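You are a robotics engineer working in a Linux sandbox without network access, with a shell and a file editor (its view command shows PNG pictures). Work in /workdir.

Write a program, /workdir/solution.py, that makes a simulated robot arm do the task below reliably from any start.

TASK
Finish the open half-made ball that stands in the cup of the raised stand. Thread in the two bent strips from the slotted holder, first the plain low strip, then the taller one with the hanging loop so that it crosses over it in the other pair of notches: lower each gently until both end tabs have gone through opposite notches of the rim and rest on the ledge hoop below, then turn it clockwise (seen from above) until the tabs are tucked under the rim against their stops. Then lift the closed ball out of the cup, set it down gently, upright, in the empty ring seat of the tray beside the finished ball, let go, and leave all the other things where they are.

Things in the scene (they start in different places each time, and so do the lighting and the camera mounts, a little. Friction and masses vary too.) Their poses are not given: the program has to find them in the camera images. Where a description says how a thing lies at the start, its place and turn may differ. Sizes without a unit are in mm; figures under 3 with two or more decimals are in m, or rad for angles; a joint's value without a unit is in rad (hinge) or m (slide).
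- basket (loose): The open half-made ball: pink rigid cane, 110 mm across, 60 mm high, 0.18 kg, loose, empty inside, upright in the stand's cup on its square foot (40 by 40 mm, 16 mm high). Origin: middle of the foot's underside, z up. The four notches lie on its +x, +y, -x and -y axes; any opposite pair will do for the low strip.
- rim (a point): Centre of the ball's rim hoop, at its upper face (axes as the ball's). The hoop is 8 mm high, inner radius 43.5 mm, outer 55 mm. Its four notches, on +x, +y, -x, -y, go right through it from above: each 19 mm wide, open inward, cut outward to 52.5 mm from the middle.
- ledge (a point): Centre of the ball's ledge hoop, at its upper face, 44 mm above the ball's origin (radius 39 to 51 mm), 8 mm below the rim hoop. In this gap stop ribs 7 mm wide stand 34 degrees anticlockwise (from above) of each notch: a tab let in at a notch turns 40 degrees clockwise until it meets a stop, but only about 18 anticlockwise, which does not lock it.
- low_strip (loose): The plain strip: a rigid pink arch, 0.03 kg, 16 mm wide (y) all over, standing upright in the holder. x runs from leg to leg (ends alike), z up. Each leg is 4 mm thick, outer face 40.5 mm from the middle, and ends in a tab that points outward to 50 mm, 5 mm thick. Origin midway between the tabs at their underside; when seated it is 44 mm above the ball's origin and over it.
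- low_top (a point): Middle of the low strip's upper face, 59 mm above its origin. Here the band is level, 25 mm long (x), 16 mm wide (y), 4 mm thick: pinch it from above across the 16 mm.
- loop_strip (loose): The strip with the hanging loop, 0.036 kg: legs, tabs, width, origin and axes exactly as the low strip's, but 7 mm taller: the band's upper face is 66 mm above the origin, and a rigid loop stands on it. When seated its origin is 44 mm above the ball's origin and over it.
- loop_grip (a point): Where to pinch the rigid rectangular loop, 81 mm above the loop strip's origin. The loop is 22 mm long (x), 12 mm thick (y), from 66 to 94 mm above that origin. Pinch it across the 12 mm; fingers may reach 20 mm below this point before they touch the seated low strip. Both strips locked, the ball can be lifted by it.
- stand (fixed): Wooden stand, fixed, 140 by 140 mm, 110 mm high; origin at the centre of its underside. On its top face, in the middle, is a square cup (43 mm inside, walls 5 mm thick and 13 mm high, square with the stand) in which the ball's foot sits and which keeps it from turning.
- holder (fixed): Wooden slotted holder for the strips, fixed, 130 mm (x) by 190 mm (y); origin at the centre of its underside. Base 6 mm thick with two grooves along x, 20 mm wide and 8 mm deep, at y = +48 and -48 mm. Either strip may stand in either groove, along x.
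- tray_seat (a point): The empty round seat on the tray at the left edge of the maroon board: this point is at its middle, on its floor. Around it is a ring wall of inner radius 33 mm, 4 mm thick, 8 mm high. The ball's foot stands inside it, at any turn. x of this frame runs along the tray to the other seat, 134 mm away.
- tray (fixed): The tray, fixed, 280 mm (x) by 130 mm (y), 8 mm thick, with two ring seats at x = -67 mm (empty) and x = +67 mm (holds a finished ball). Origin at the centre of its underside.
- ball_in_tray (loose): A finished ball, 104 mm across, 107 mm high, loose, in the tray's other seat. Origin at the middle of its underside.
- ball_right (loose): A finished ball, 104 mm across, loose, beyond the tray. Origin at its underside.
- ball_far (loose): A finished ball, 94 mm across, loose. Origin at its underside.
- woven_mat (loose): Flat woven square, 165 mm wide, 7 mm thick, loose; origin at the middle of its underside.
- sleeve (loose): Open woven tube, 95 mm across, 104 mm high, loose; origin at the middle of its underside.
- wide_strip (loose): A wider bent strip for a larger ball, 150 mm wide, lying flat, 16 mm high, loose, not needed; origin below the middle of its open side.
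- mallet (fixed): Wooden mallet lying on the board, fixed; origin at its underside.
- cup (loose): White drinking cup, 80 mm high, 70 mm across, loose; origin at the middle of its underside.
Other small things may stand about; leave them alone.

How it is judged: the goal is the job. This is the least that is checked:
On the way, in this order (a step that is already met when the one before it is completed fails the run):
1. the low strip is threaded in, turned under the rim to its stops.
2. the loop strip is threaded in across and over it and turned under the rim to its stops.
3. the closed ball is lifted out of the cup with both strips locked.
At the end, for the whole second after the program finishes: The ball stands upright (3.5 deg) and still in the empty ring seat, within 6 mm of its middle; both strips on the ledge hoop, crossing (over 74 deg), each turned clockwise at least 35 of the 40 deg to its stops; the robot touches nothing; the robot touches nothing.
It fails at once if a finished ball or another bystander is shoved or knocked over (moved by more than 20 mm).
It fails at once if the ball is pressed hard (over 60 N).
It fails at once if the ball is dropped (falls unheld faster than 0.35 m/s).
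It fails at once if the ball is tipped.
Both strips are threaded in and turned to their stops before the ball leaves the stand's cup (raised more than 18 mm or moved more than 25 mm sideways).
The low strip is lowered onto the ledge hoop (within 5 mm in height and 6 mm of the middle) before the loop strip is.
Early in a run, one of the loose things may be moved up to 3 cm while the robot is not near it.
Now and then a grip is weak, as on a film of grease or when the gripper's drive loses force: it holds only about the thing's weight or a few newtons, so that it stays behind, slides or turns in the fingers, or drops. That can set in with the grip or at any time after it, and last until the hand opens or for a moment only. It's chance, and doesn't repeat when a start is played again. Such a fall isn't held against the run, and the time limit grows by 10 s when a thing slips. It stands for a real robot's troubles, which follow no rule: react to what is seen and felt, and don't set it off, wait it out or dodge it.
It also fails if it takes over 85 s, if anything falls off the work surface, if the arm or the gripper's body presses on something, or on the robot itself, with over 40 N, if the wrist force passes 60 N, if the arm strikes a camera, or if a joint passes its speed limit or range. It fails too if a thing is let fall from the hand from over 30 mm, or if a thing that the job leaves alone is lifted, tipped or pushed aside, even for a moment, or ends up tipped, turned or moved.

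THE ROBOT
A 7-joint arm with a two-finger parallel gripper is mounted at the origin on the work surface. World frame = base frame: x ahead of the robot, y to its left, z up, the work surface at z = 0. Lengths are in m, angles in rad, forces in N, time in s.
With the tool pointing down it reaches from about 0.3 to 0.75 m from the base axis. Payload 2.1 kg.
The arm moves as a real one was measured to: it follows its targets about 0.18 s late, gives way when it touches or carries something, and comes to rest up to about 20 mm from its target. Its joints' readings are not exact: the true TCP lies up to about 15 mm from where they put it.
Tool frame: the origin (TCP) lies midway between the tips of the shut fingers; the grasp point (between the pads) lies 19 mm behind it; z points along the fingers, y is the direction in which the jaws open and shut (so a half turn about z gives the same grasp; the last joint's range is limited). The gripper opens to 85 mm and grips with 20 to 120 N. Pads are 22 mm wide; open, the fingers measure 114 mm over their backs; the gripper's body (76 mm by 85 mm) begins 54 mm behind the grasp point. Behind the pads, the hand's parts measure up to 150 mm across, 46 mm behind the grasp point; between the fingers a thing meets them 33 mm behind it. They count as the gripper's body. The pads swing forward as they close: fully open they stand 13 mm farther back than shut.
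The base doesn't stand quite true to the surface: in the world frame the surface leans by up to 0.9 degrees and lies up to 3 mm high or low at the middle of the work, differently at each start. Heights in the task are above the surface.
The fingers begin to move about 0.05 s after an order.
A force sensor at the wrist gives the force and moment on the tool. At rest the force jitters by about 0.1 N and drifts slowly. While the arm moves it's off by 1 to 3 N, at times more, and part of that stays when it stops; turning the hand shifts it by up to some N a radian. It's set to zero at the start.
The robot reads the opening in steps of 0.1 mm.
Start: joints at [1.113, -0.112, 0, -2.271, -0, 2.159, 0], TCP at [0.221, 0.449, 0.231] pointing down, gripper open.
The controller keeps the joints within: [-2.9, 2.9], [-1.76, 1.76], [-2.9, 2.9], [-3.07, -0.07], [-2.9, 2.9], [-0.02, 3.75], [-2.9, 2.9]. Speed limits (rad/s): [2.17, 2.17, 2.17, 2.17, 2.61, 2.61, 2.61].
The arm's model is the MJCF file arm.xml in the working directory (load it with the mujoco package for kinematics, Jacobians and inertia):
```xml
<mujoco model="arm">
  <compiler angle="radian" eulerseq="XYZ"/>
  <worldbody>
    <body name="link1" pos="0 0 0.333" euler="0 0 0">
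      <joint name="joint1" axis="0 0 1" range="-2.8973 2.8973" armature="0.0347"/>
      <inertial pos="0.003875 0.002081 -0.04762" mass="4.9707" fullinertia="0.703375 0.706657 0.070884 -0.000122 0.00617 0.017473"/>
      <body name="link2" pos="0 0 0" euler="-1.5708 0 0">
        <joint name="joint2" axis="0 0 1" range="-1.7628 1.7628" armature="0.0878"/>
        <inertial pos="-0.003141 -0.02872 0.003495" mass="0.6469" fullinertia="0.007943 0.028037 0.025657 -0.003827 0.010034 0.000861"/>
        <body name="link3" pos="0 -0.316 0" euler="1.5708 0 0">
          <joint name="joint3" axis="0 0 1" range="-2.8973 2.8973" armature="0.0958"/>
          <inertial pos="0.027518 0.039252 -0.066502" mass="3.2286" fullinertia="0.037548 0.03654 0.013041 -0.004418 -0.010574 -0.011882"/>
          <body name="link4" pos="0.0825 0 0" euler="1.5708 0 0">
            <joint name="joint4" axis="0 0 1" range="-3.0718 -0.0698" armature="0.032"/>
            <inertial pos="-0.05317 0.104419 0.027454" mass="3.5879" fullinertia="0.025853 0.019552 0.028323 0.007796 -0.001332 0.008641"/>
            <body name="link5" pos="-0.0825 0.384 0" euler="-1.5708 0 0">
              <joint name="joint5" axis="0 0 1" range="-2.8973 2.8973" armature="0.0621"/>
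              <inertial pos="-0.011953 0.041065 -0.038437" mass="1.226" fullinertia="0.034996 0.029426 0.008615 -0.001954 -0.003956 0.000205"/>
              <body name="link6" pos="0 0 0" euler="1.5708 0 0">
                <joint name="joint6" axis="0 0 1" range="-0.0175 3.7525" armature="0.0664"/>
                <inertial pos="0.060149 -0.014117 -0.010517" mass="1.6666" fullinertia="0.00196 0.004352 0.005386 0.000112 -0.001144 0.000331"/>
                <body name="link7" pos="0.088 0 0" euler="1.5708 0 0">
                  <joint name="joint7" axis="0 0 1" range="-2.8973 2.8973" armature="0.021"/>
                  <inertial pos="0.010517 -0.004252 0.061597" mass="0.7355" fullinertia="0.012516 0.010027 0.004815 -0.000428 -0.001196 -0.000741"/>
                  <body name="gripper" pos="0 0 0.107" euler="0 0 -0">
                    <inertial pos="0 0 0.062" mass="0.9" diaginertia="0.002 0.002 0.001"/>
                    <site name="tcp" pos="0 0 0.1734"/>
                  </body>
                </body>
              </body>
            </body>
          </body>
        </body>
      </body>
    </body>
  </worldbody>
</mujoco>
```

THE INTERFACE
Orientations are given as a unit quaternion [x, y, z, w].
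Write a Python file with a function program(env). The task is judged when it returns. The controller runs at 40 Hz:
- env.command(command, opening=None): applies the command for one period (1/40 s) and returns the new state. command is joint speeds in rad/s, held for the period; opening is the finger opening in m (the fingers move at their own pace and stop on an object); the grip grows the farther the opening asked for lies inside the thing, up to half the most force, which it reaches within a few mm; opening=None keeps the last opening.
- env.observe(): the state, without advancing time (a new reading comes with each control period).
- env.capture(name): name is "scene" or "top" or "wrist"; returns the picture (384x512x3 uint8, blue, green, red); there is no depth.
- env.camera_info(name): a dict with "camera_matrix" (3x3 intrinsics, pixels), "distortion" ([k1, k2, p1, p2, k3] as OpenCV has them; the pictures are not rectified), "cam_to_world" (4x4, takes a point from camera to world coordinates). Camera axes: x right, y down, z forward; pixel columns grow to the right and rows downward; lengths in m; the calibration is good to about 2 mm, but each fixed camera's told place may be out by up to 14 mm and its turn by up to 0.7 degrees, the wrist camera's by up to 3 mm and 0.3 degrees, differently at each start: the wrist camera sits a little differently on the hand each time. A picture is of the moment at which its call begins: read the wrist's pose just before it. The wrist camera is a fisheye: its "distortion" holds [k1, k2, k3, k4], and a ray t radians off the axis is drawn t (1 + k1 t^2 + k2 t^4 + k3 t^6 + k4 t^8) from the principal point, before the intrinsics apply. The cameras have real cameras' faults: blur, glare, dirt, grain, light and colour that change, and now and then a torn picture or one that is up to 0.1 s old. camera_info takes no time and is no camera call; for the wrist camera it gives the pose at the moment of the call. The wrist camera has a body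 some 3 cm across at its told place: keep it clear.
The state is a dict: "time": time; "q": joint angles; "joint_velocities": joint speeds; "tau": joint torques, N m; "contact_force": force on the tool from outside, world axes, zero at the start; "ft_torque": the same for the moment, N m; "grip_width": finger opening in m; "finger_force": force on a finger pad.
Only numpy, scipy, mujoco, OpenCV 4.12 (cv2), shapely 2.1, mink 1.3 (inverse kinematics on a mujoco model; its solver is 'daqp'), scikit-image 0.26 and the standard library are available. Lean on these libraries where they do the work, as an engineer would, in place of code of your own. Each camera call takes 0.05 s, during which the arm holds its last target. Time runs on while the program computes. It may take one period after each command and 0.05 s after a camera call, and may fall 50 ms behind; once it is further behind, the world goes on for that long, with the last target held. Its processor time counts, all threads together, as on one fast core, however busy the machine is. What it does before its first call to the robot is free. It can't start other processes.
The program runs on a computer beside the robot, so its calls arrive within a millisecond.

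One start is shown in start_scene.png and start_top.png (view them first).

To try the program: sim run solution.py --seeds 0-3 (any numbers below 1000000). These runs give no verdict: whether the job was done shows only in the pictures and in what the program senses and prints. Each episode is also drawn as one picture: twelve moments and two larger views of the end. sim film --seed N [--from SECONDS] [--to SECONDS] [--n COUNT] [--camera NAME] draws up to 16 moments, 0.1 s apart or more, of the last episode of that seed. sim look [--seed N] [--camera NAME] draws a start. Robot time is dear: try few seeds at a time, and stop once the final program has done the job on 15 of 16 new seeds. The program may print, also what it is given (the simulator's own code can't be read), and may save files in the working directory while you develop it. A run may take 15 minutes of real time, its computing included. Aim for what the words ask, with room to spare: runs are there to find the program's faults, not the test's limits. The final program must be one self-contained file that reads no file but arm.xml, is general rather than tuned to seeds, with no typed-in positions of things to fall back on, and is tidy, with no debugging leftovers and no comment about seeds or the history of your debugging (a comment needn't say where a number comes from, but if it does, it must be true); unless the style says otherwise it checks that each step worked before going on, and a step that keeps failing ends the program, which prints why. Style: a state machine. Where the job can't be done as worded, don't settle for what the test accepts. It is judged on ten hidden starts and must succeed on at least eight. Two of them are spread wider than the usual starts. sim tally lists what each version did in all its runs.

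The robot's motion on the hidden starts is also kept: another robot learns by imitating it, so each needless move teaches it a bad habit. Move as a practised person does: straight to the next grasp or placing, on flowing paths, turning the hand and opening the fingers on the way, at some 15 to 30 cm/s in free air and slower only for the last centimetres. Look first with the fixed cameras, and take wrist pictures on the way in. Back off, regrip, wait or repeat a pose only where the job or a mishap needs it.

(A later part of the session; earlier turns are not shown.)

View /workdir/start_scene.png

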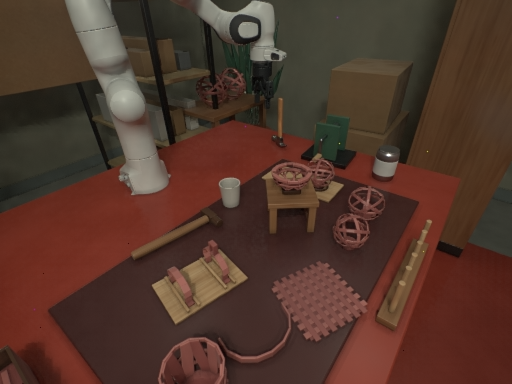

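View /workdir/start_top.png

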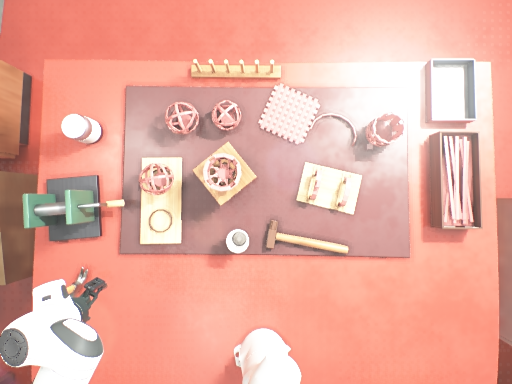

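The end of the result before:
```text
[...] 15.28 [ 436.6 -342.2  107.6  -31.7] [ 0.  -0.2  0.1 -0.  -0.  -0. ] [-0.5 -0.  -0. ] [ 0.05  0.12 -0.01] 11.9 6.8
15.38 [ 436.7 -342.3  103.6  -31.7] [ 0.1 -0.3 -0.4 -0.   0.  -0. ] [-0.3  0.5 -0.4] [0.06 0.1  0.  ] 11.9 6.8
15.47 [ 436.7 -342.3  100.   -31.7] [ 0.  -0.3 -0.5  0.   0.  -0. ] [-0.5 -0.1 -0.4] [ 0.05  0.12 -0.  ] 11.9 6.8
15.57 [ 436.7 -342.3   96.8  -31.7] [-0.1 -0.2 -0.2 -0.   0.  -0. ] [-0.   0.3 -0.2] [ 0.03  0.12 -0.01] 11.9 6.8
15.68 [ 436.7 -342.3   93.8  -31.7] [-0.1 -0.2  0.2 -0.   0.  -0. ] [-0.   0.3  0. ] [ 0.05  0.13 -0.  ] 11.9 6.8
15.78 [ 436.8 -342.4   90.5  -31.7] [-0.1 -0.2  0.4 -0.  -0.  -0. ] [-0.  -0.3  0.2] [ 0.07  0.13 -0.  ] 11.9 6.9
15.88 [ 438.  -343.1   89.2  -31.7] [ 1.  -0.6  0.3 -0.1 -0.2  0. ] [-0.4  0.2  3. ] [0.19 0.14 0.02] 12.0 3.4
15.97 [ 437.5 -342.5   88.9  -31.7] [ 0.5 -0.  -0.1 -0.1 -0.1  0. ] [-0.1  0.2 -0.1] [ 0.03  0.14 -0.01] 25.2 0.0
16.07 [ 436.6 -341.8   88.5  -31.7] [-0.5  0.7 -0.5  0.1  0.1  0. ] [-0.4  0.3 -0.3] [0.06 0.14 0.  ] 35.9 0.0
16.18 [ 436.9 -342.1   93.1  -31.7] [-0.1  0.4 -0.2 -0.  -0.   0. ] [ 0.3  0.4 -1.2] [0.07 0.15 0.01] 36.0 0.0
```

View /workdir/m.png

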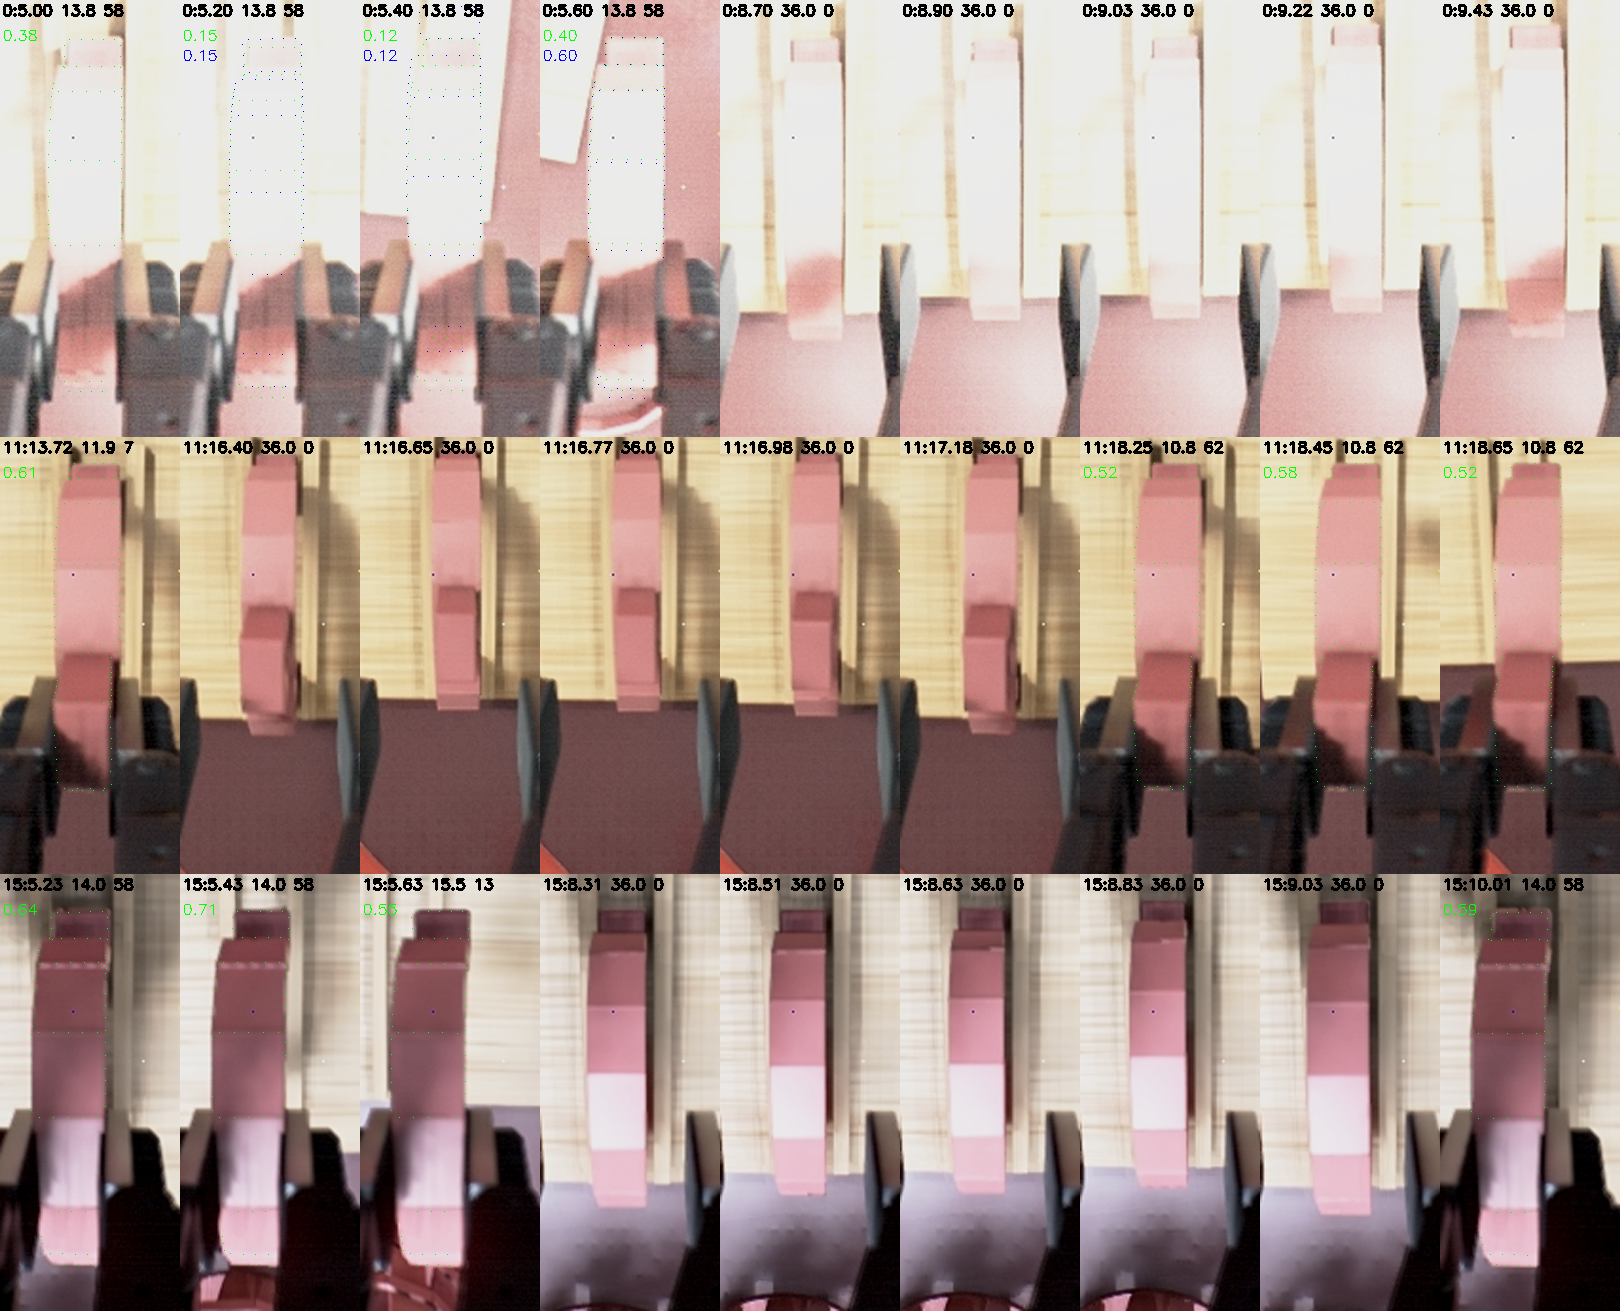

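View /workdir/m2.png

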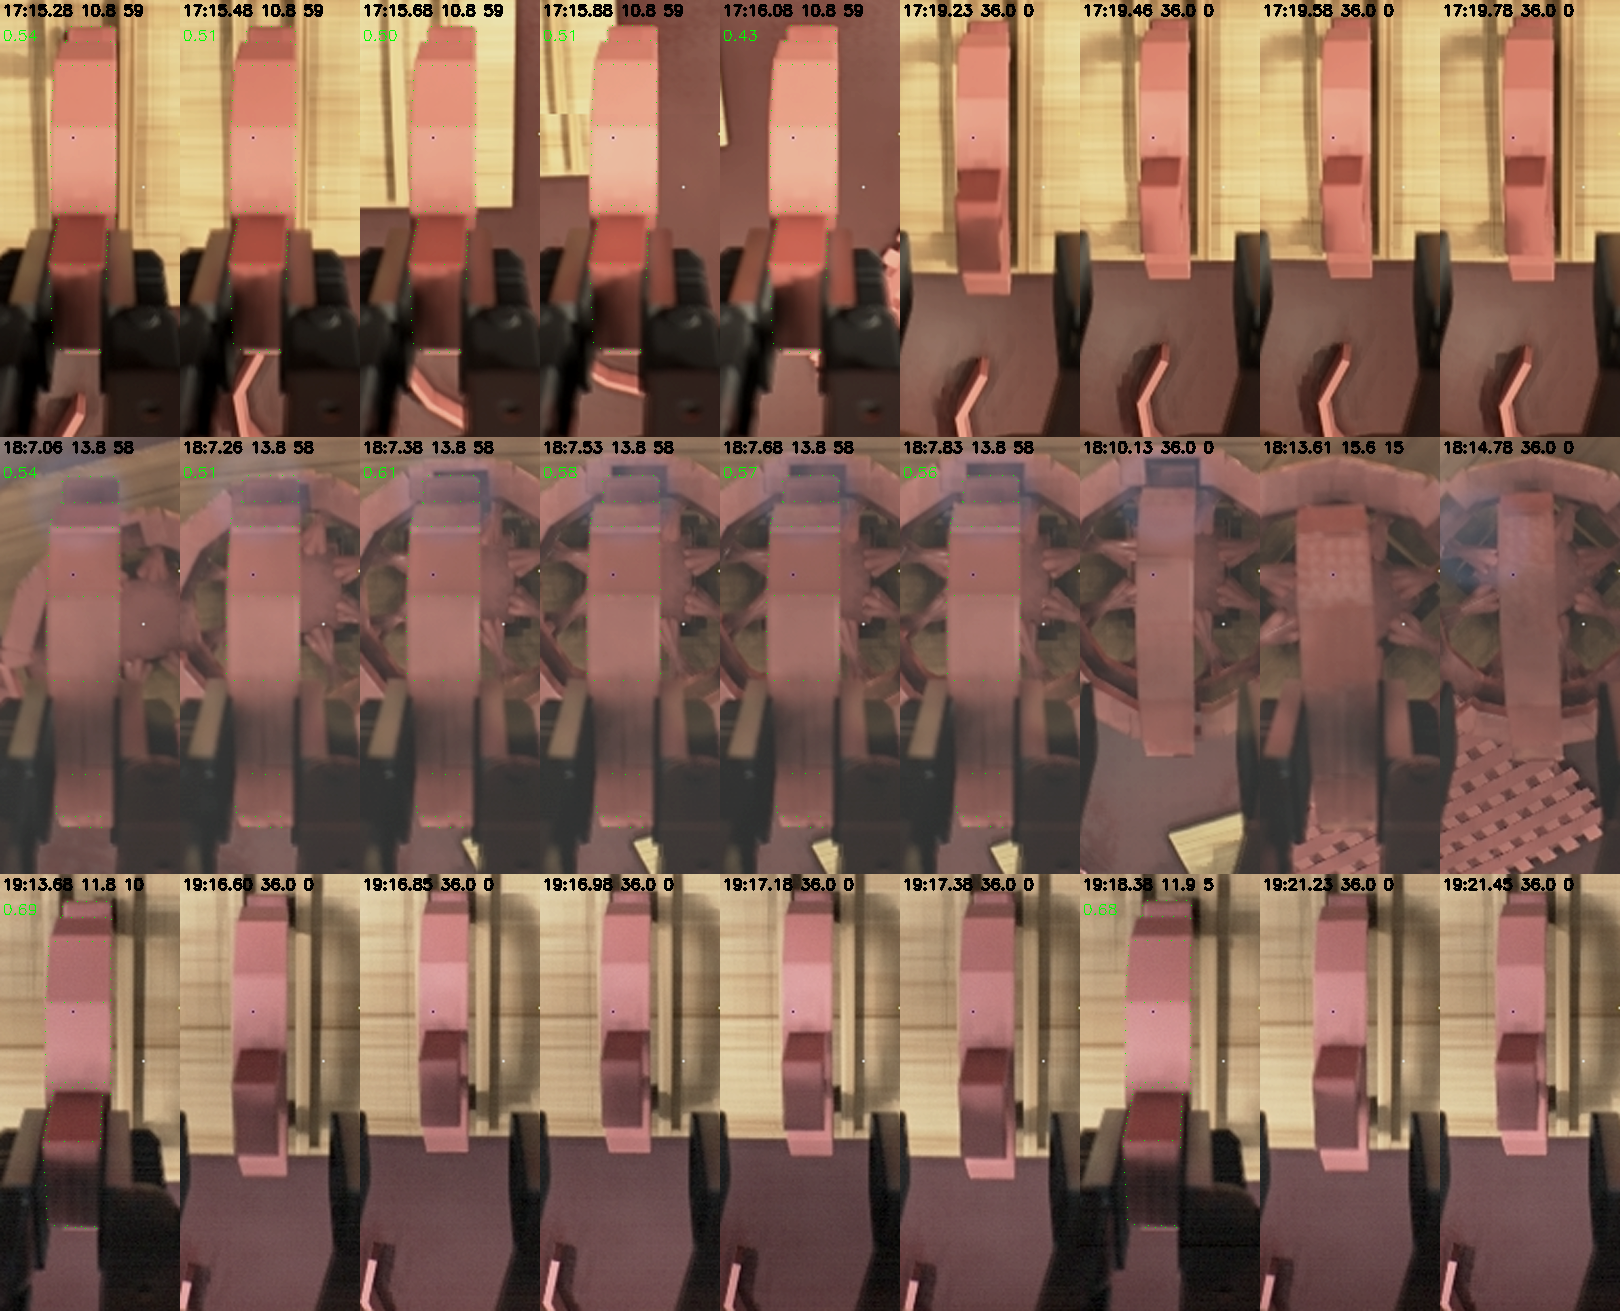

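```bash
cd /workdir; cat > dev/weak.py <<'E'
import pickle,sys,numpy as np
for sd in sys.argv[1:]:
    R=pickle.load(open(f'data/run_{sd}.pkl','rb'));o='';t0=None;ev=[]
    for st,c,op,ref in R['steps']+[(R['steps'][-1][0],0,1,0)]:
        if op is not None and op<.02:
            t0=t0 or st['time']
            if st['time']>t0+.3 and st['finger_force']<45: ev.append((st['time'],st['finger_force'],st['grip_width']))
        elif t0:
            o+=f'[{t0:.1f}-{st["time"]:.1f}'+(f' WEAK +{ev[0][0]-t0:.2f}..{ev[-1][0]-t0:.2f} F~{np.median([e[1] for e in ev]):.1f} w>{min(e[2] for e in ev)*1e3:.1f}' if ev else '')+'] ';t0=None;ev=[]
    print(sd,o)
E
python dev/weak.py $(seq 0 19); python dev/show.py 14 f 20.3 26; python dev/show.py 0 f 25.2 33;python dev/show.py 11 f 18 24.1; python dev/show.py 14 p 20.8 25.3; cp m.png m2.png; python dev/show.py 0 p 26 32
```

View /workdir/m.png

View /workdir/m2.png

```text
0 [4.4-8.2] [9.9-16.1] [19.2-28.9] 
1 [4.8-11.0] [14.1-23.2] 
2 [4.6-10.5] [13.0-22.1] 
3 [4.7-10.7] [13.4-22.4] 
4 [4.8-11.8 WEAK +0.45..5.00 F~12.1 w>15.1] [14.8-24.3] 
5 [4.7-10.9] [13.6-22.8] 
6 [4.6-10.7 WEAK +0.45..4.25 F~6.9 w>14.8] [13.3-22.8] 
7 [4.3-10.6] [13.2-22.0] 
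8 [4.8-10.7] [13.2-22.1] 
9 [4.4-10.2] [13.4-23.4] 
10 [4.8-10.9] [13.3-22.9] 
11 [4.3-10.1] [13.1-15.8 WEAK +0.47..2.72 F~6.8 w>11.6] [17.6-27.8 WEAK +2.50..6.57 F~28.4 w>11.1] 
12 [4.1-10.3] [13.5-23.0] 
13 [4.4-10.6] [14.1-23.9] 
14 [4.8-11.3] [14.2-24.1] [28.8-31.5] 
15 [4.7-7.8 WEAK +0.95..1.08 F~7.7 w>14.8] [9.4-15.8] [18.5-21.7 WEAK +0.93..1.03 F~5.4 w>11.4] [23.5-32.8] 
16 [4.6-10.6] [13.6-23.4] 
17 [5.0-11.7] [14.7-18.7 WEAK +1.50..1.65 F~3.3 w>11.8] [20.3-29.8] 
18 [4.7-9.1 WEAK +1.75..1.90 F~13.0 w>14.6] [11.3-13.7 WEAK +0.45..2.38 F~13.1 w>14.8] [17.9-27.3] 
19 [4.7-10.6] [13.1-16.1 WEAK +0.47..2.97 F~10.3 w>11.6] [17.8-20.7 WEAK +0.48..2.88 F~4.9 w>11.6] [22.4-32.0] 
20.70 look           n=170 m=0.66 [ -0.68  -0.13 -73.96   0.08  -0.14 -48.02] hand [537.  59. 264.]
20.70 follow         n=136 m=0.78 [426.67 381.17  19.07   0.76  -1.57   1.16] hand [537.  59. 264.]
20.90 look           n=171 m=0.71 [ -0.77  -0.07 -73.82   0.04  -0.08 -48.14] hand [530.  72. 279.]
20.90 follow         n=176 m=0.79 [426.86 382.1   18.15   0.69  -1.92   0.9 ] hand [530.  72. 279.]
21.10 look           n=171 m=0.72 [ -0.86  -0.17 -73.58   0.15  -0.26 -48.17] hand [520. 112. 278.]
21.10 follow         n=218 m=0.77 [427.03 381.94  20.45  -0.03  -1.62   0.91] hand [520. 112. 278.]
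21.30 look           n=171 m=0.78 [ -1.11  -0.09 -73.26   0.36  -0.22 -48.18] hand [503. 166. 272.]
21.30 follow         n=233 m=0.73 [427.18 383.11  22.03  -0.08  -1.44   0.84] hand [503. 166. 272.]
21.50 look           n=171 m=0.78 [ -1.01  -0.22 -73.36   0.52  -0.06 -48.24] hand [483. 220. 274.]
21.50 follow         n=219 m=0.67 [426.88 384.69  22.57  -0.23  -1.63   0.86] hand [483. 220. 274.]
21.70 look           n=171 m=0.74 [ -0.93  -0.31 -73.6    0.26   0.01 -48.27] hand [461. 273. 276.]
21.70 follow         n=196 m=0.76 [426.66 385.75  23.17  -0.01  -1.45   0.88] hand [461. 273. 276.]
21.90 look           n=172 m=0.74 [ -0.87  -0.23 -73.59   0.18  -0.2  -48.23] hand [441. 327. 277.]
21.90 follow         n=124 m=0.74 [426.3  387.21  21.44   0.86  -1.36   0.94] hand [441. 327. 277.]
22.10 look           n=171 m=0.71 [ -1.    -0.25 -73.43   0.23  -0.16 -48.25] hand [426. 368. 277.]
22.30 look           n=171 m=0.70 [ -1.09  -0.24 -73.35   0.3   -0.33 -48.17] hand [421. 382. 261.]
22.50 look           n=171 m=0.73 [ -1.21  -0.17 -73.26   0.29  -0.37 -48.17] hand [424. 385. 219.]
25.05 follow         n= 73 m=0.88 [425.03 388.37  22.31  -0.25  -1.58   1.36] hand [424. 384. 197.]
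25.05 follow         n=216 m=0.71 [428.6  383.14  65.11  -0.07  -1.85 -52.02] hand [424. 384. 197.]
25.20 follow         n= 79 m=0.89 [425.03 388.37  22.2   -0.47  -1.6    1.3 ] hand [424. 384. 197.]
25.20 follow         n=217 m=0.72 [428.62 383.14  65.15  -0.08  -1.74 -52.03] hand [424. 384. 197.]
25.32 follow         n= 79 m=0.89 [425.04 388.42  22.15  -0.63  -1.58   1.31] hand [424. 384. 197.]
25.32 follow         n=216 m=0.72 [428.65 383.15  65.12  -0.11  -1.87 -52.  ] hand [424. 384. 197.]
25.65 look           n=171 m=0.65 [ -2.09  -1.13 -75.42  -0.14   0.48 131.1 ] hand [586.  14. 270.]
25.85 look           n=171 m=0.70 [ -2.13  -1.2  -75.25  -0.04   0.65 131.1 ] hand [577.  29. 285.]
26.05 look           n=171 m=0.71 [ -2.06  -1.29 -75.65  -0.05   0.59 131.07] hand [553.  69. 287.]
26.05 follow         n=114 m=0.73 [426.6  278.5   23.12   0.8   -0.53  -2.88] hand [553.  69. 287.]
26.25 look           n=171 m=0.76 [ -2.08  -1.24 -75.42   0.03   0.42 131.11] hand [524. 116. 285.]
26.25 follow         n=172 m=0.79 [427.11 279.05  23.57   2.44  -1.61  -2.99] hand [524. 116. 285.]
26.45 look           n=171 m=0.76 [ -2.06  -1.2  -75.56  -0.08   0.49 131.07] hand [495. 160. 284.]
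26.45 follow         n=215 m=0.64 [428.08 279.51  26.01   2.    -0.86  -3.1 ] hand [495. 160. 284.]
26.65 look           n=171 m=0.63 [ -2.01  -1.09 -75.31  -0.     0.81 131.12] hand [468. 201. 282.]
26.65 follow         n=192 m=0.65 [426.51 283.25  32.44   1.08  -1.    -3.13] hand [468. 201. 282.]
26.85 look           n=171 m=0.61 [ -2.29  -1.09 -75.12  -0.23   0.86 131.07] hand [441. 246. 281.]
26.85 follow         n=134 m=0.72 [424.9  284.63  29.46   0.25  -2.74  -3.35] hand [441. 246. 281.]
27.05 look           n=171 m=0.58 [ -2.11  -1.16 -75.46  -0.14   0.82 131.07] hand [426. 271. 278.]
27.05 follow         n= 95 m=0.82 [425.96 284.29  31.61   0.44  -1.36  -3.28] hand [426. 271. 278.]
27.25 look           n=171 m=0.55 [ -2.01  -1.22 -75.44  -0.21   0.71 131.  ] hand [424. 275. 243.]
27.25 follow         n= 96 m=0.83 [425.73 284.52  31.16  -0.01  -1.38  -3.19] hand [424. 275. 243.]
29.82 follow         n=121 m=0.87 [425.99 285.02  32.4    0.05  -0.71  -3.16] hand [423. 281. 208.]
29.82 follow         n=218 m=0.47 [425.72 282.09  73.51   0.5   -0.53  34.74] hand [423. 281. 208.]
29.98 follow         n=121 m=0.86 [426.05 285.04  32.63   0.2   -0.64  -3.17] hand [423. 281. 207.]
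29.98 follow         n=218 m=0.49 [425.77 281.95  73.33   0.21  -0.94  34.79] hand [423. 281. 207.]
30.12 follow         n=121 m=0.87 [426.16 285.04  32.86   0.09  -0.53  -3.16] hand [423. 281. 207.]
30.12 follow         n=219 m=0.49 [425.75 281.94  73.35   0.19  -0.74  34.9 ] hand [423. 281. 207.]
31.50 <genexpr>      n=290 m=0.40 [425.96 281.82  73.24   0.3   -0.89  34.77] hand [423. 281. 227.]
31.50 <genexpr>      n=292 m=0.40 [425.96 281.84  73.31   0.34  -0.88  34.8 ] hand [423. 281. 227.]
31.50 <genexpr>      n=292 m=0.23 [421.88 284.53  77.24   4.64  -3.61  73.21] hand [423. 281. 227.]
31.50 <genexpr>      n=289 m=0.24 [420.61 268.54  68.18   2.37  -2.7   -0.6 ] hand [423. 281. 227.]
31.50 <genexpr>      n=292 m=0.24 [423.38 279.86  67.1    1.26  -1.47  70.84] hand [423. 281. 227.]
31.50 <genexpr>      n=292 m=0.30 [425.9  281.61  73.18   0.86  -0.72  28.19] hand [423. 281. 227.]
18.25 look_at_grip   n=106 m=0.52 [ -1.24  -0.01 -70.49   0.1   -0.05  -0.1 ] hand [ 436. -342.  103.]
18.45 look_at_grip   n=106 m=0.58 [ -1.26   0.45 -70.26   0.34  -0.06  -0.2 ] hand [ 434. -340.  148.]
18.65 look_at_grip   n=106 m=0.52 [ -1.36   0.44 -70.17   0.3   -0.08  -0.19] hand [ 438. -324.  202.]
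18.85 look_at_grip   n=106 m=0.50 [ -1.35   0.48 -70.05   0.36  -0.02  -0.2 ] hand [ 451. -280.  254.]
19.05 look_at_grip   n=106 m=0.50 [ -1.33   0.25 -70.18   0.21  -0.02  -0.12] hand [ 466. -225.  298.]
19.05 follow         n=141 m=0.71 [544.36  14.77 165.48  -0.34  -1.59  18.74] hand [ 466. -225.  298.]
19.25 look_at_grip   n=106 m=0.54 [ -1.68   0.32 -69.94   0.16   0.09  -0.12] hand [ 482. -170.  312.]
19.25 follow         n=226 m=0.80 [544.7   14.6  165.26  -0.4   -1.15  18.8 ] hand [ 482. -170.  312.]
19.45 look_at_grip   n=106 m=0.57 [ -1.51   0.21 -69.94   0.16   0.05  -0.  ] hand [ 499. -115.  310.]
19.45 follow         n=252 m=0.85 [544.23  14.32 166.47  -0.18  -0.97  18.88] hand [ 499. -115.  310.]
19.65 look_at_grip   n=106 m=0.46 [ -1.32   0.01 -70.12   0.13  -0.04   0.02] hand [517. -60. 310.]
19.65 follow         n=263 m=0.84 [543.69  14.4  168.02  -0.77   0.33  18.75] hand [517. -60. 310.]
19.85 look_at_grip   n=106 m=0.45 [ -1.72   0.2  -70.32  -0.02   0.08   0.03] hand [531. -12. 310.]
19.85 follow         n=229 m=0.84 [543.73  14.1  167.07  -1.63  -1.57  19.04] hand [531. -12. 310.]
20.05 look_at_grip   n=106 m=0.49 [ -1.29   0.11 -70.51  -0.07  -0.22   0.09] hand [540.  14. 311.]
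20.05 follow         n=219 m=0.87 [543.45  13.98 166.46  -1.16  -1.56  19.09] hand [540.  14. 311.]
20.25 look_at_grip   n=106 m=0.53 [ -1.29   0.03 -70.51   0.13  -0.15  -0.04] hand [541.  18. 297.]
20.25 follow         n=204 m=0.86 [543.35  14.05 166.09  -1.28  -1.75  19.15] hand [541.  18. 297.]
20.40 look_at_grip   n=106 m=0.50 [ -1.28  -0.05 -70.59   0.08  -0.11   0.03] hand [543.  17. 282.]
20.40 follow         n=200 m=0.84 [543.18  14.32 166.29  -1.08  -1.6   19.18] hand [543.  17. 282.]
20.55 look_at_grip   n=106 m=0.58 [ -1.27  -0.1  -70.58   0.08  -0.11   0.04] hand [542.  15. 274.]
20.55 follow         n=198 m=0.84 [542.99  14.46 166.35  -0.89  -1.61  19.27] hand [542.  15. 274.]
20.70 look_at_grip   n=106 m=0.60 [ -1.23  -0.19 -70.47   0.01  -0.19   0.08] hand [542.  14. 269.]
20.70 follow         n=198 m=0.82 [542.94  14.46 165.64  -1.1   -1.5   19.19] hand [542.  14. 269.]
23.93 follow         n=172 m=0.74 [539.71  15.12 166.94  -1.24  -1.63  19.23] hand [540.  14. 238.]
```

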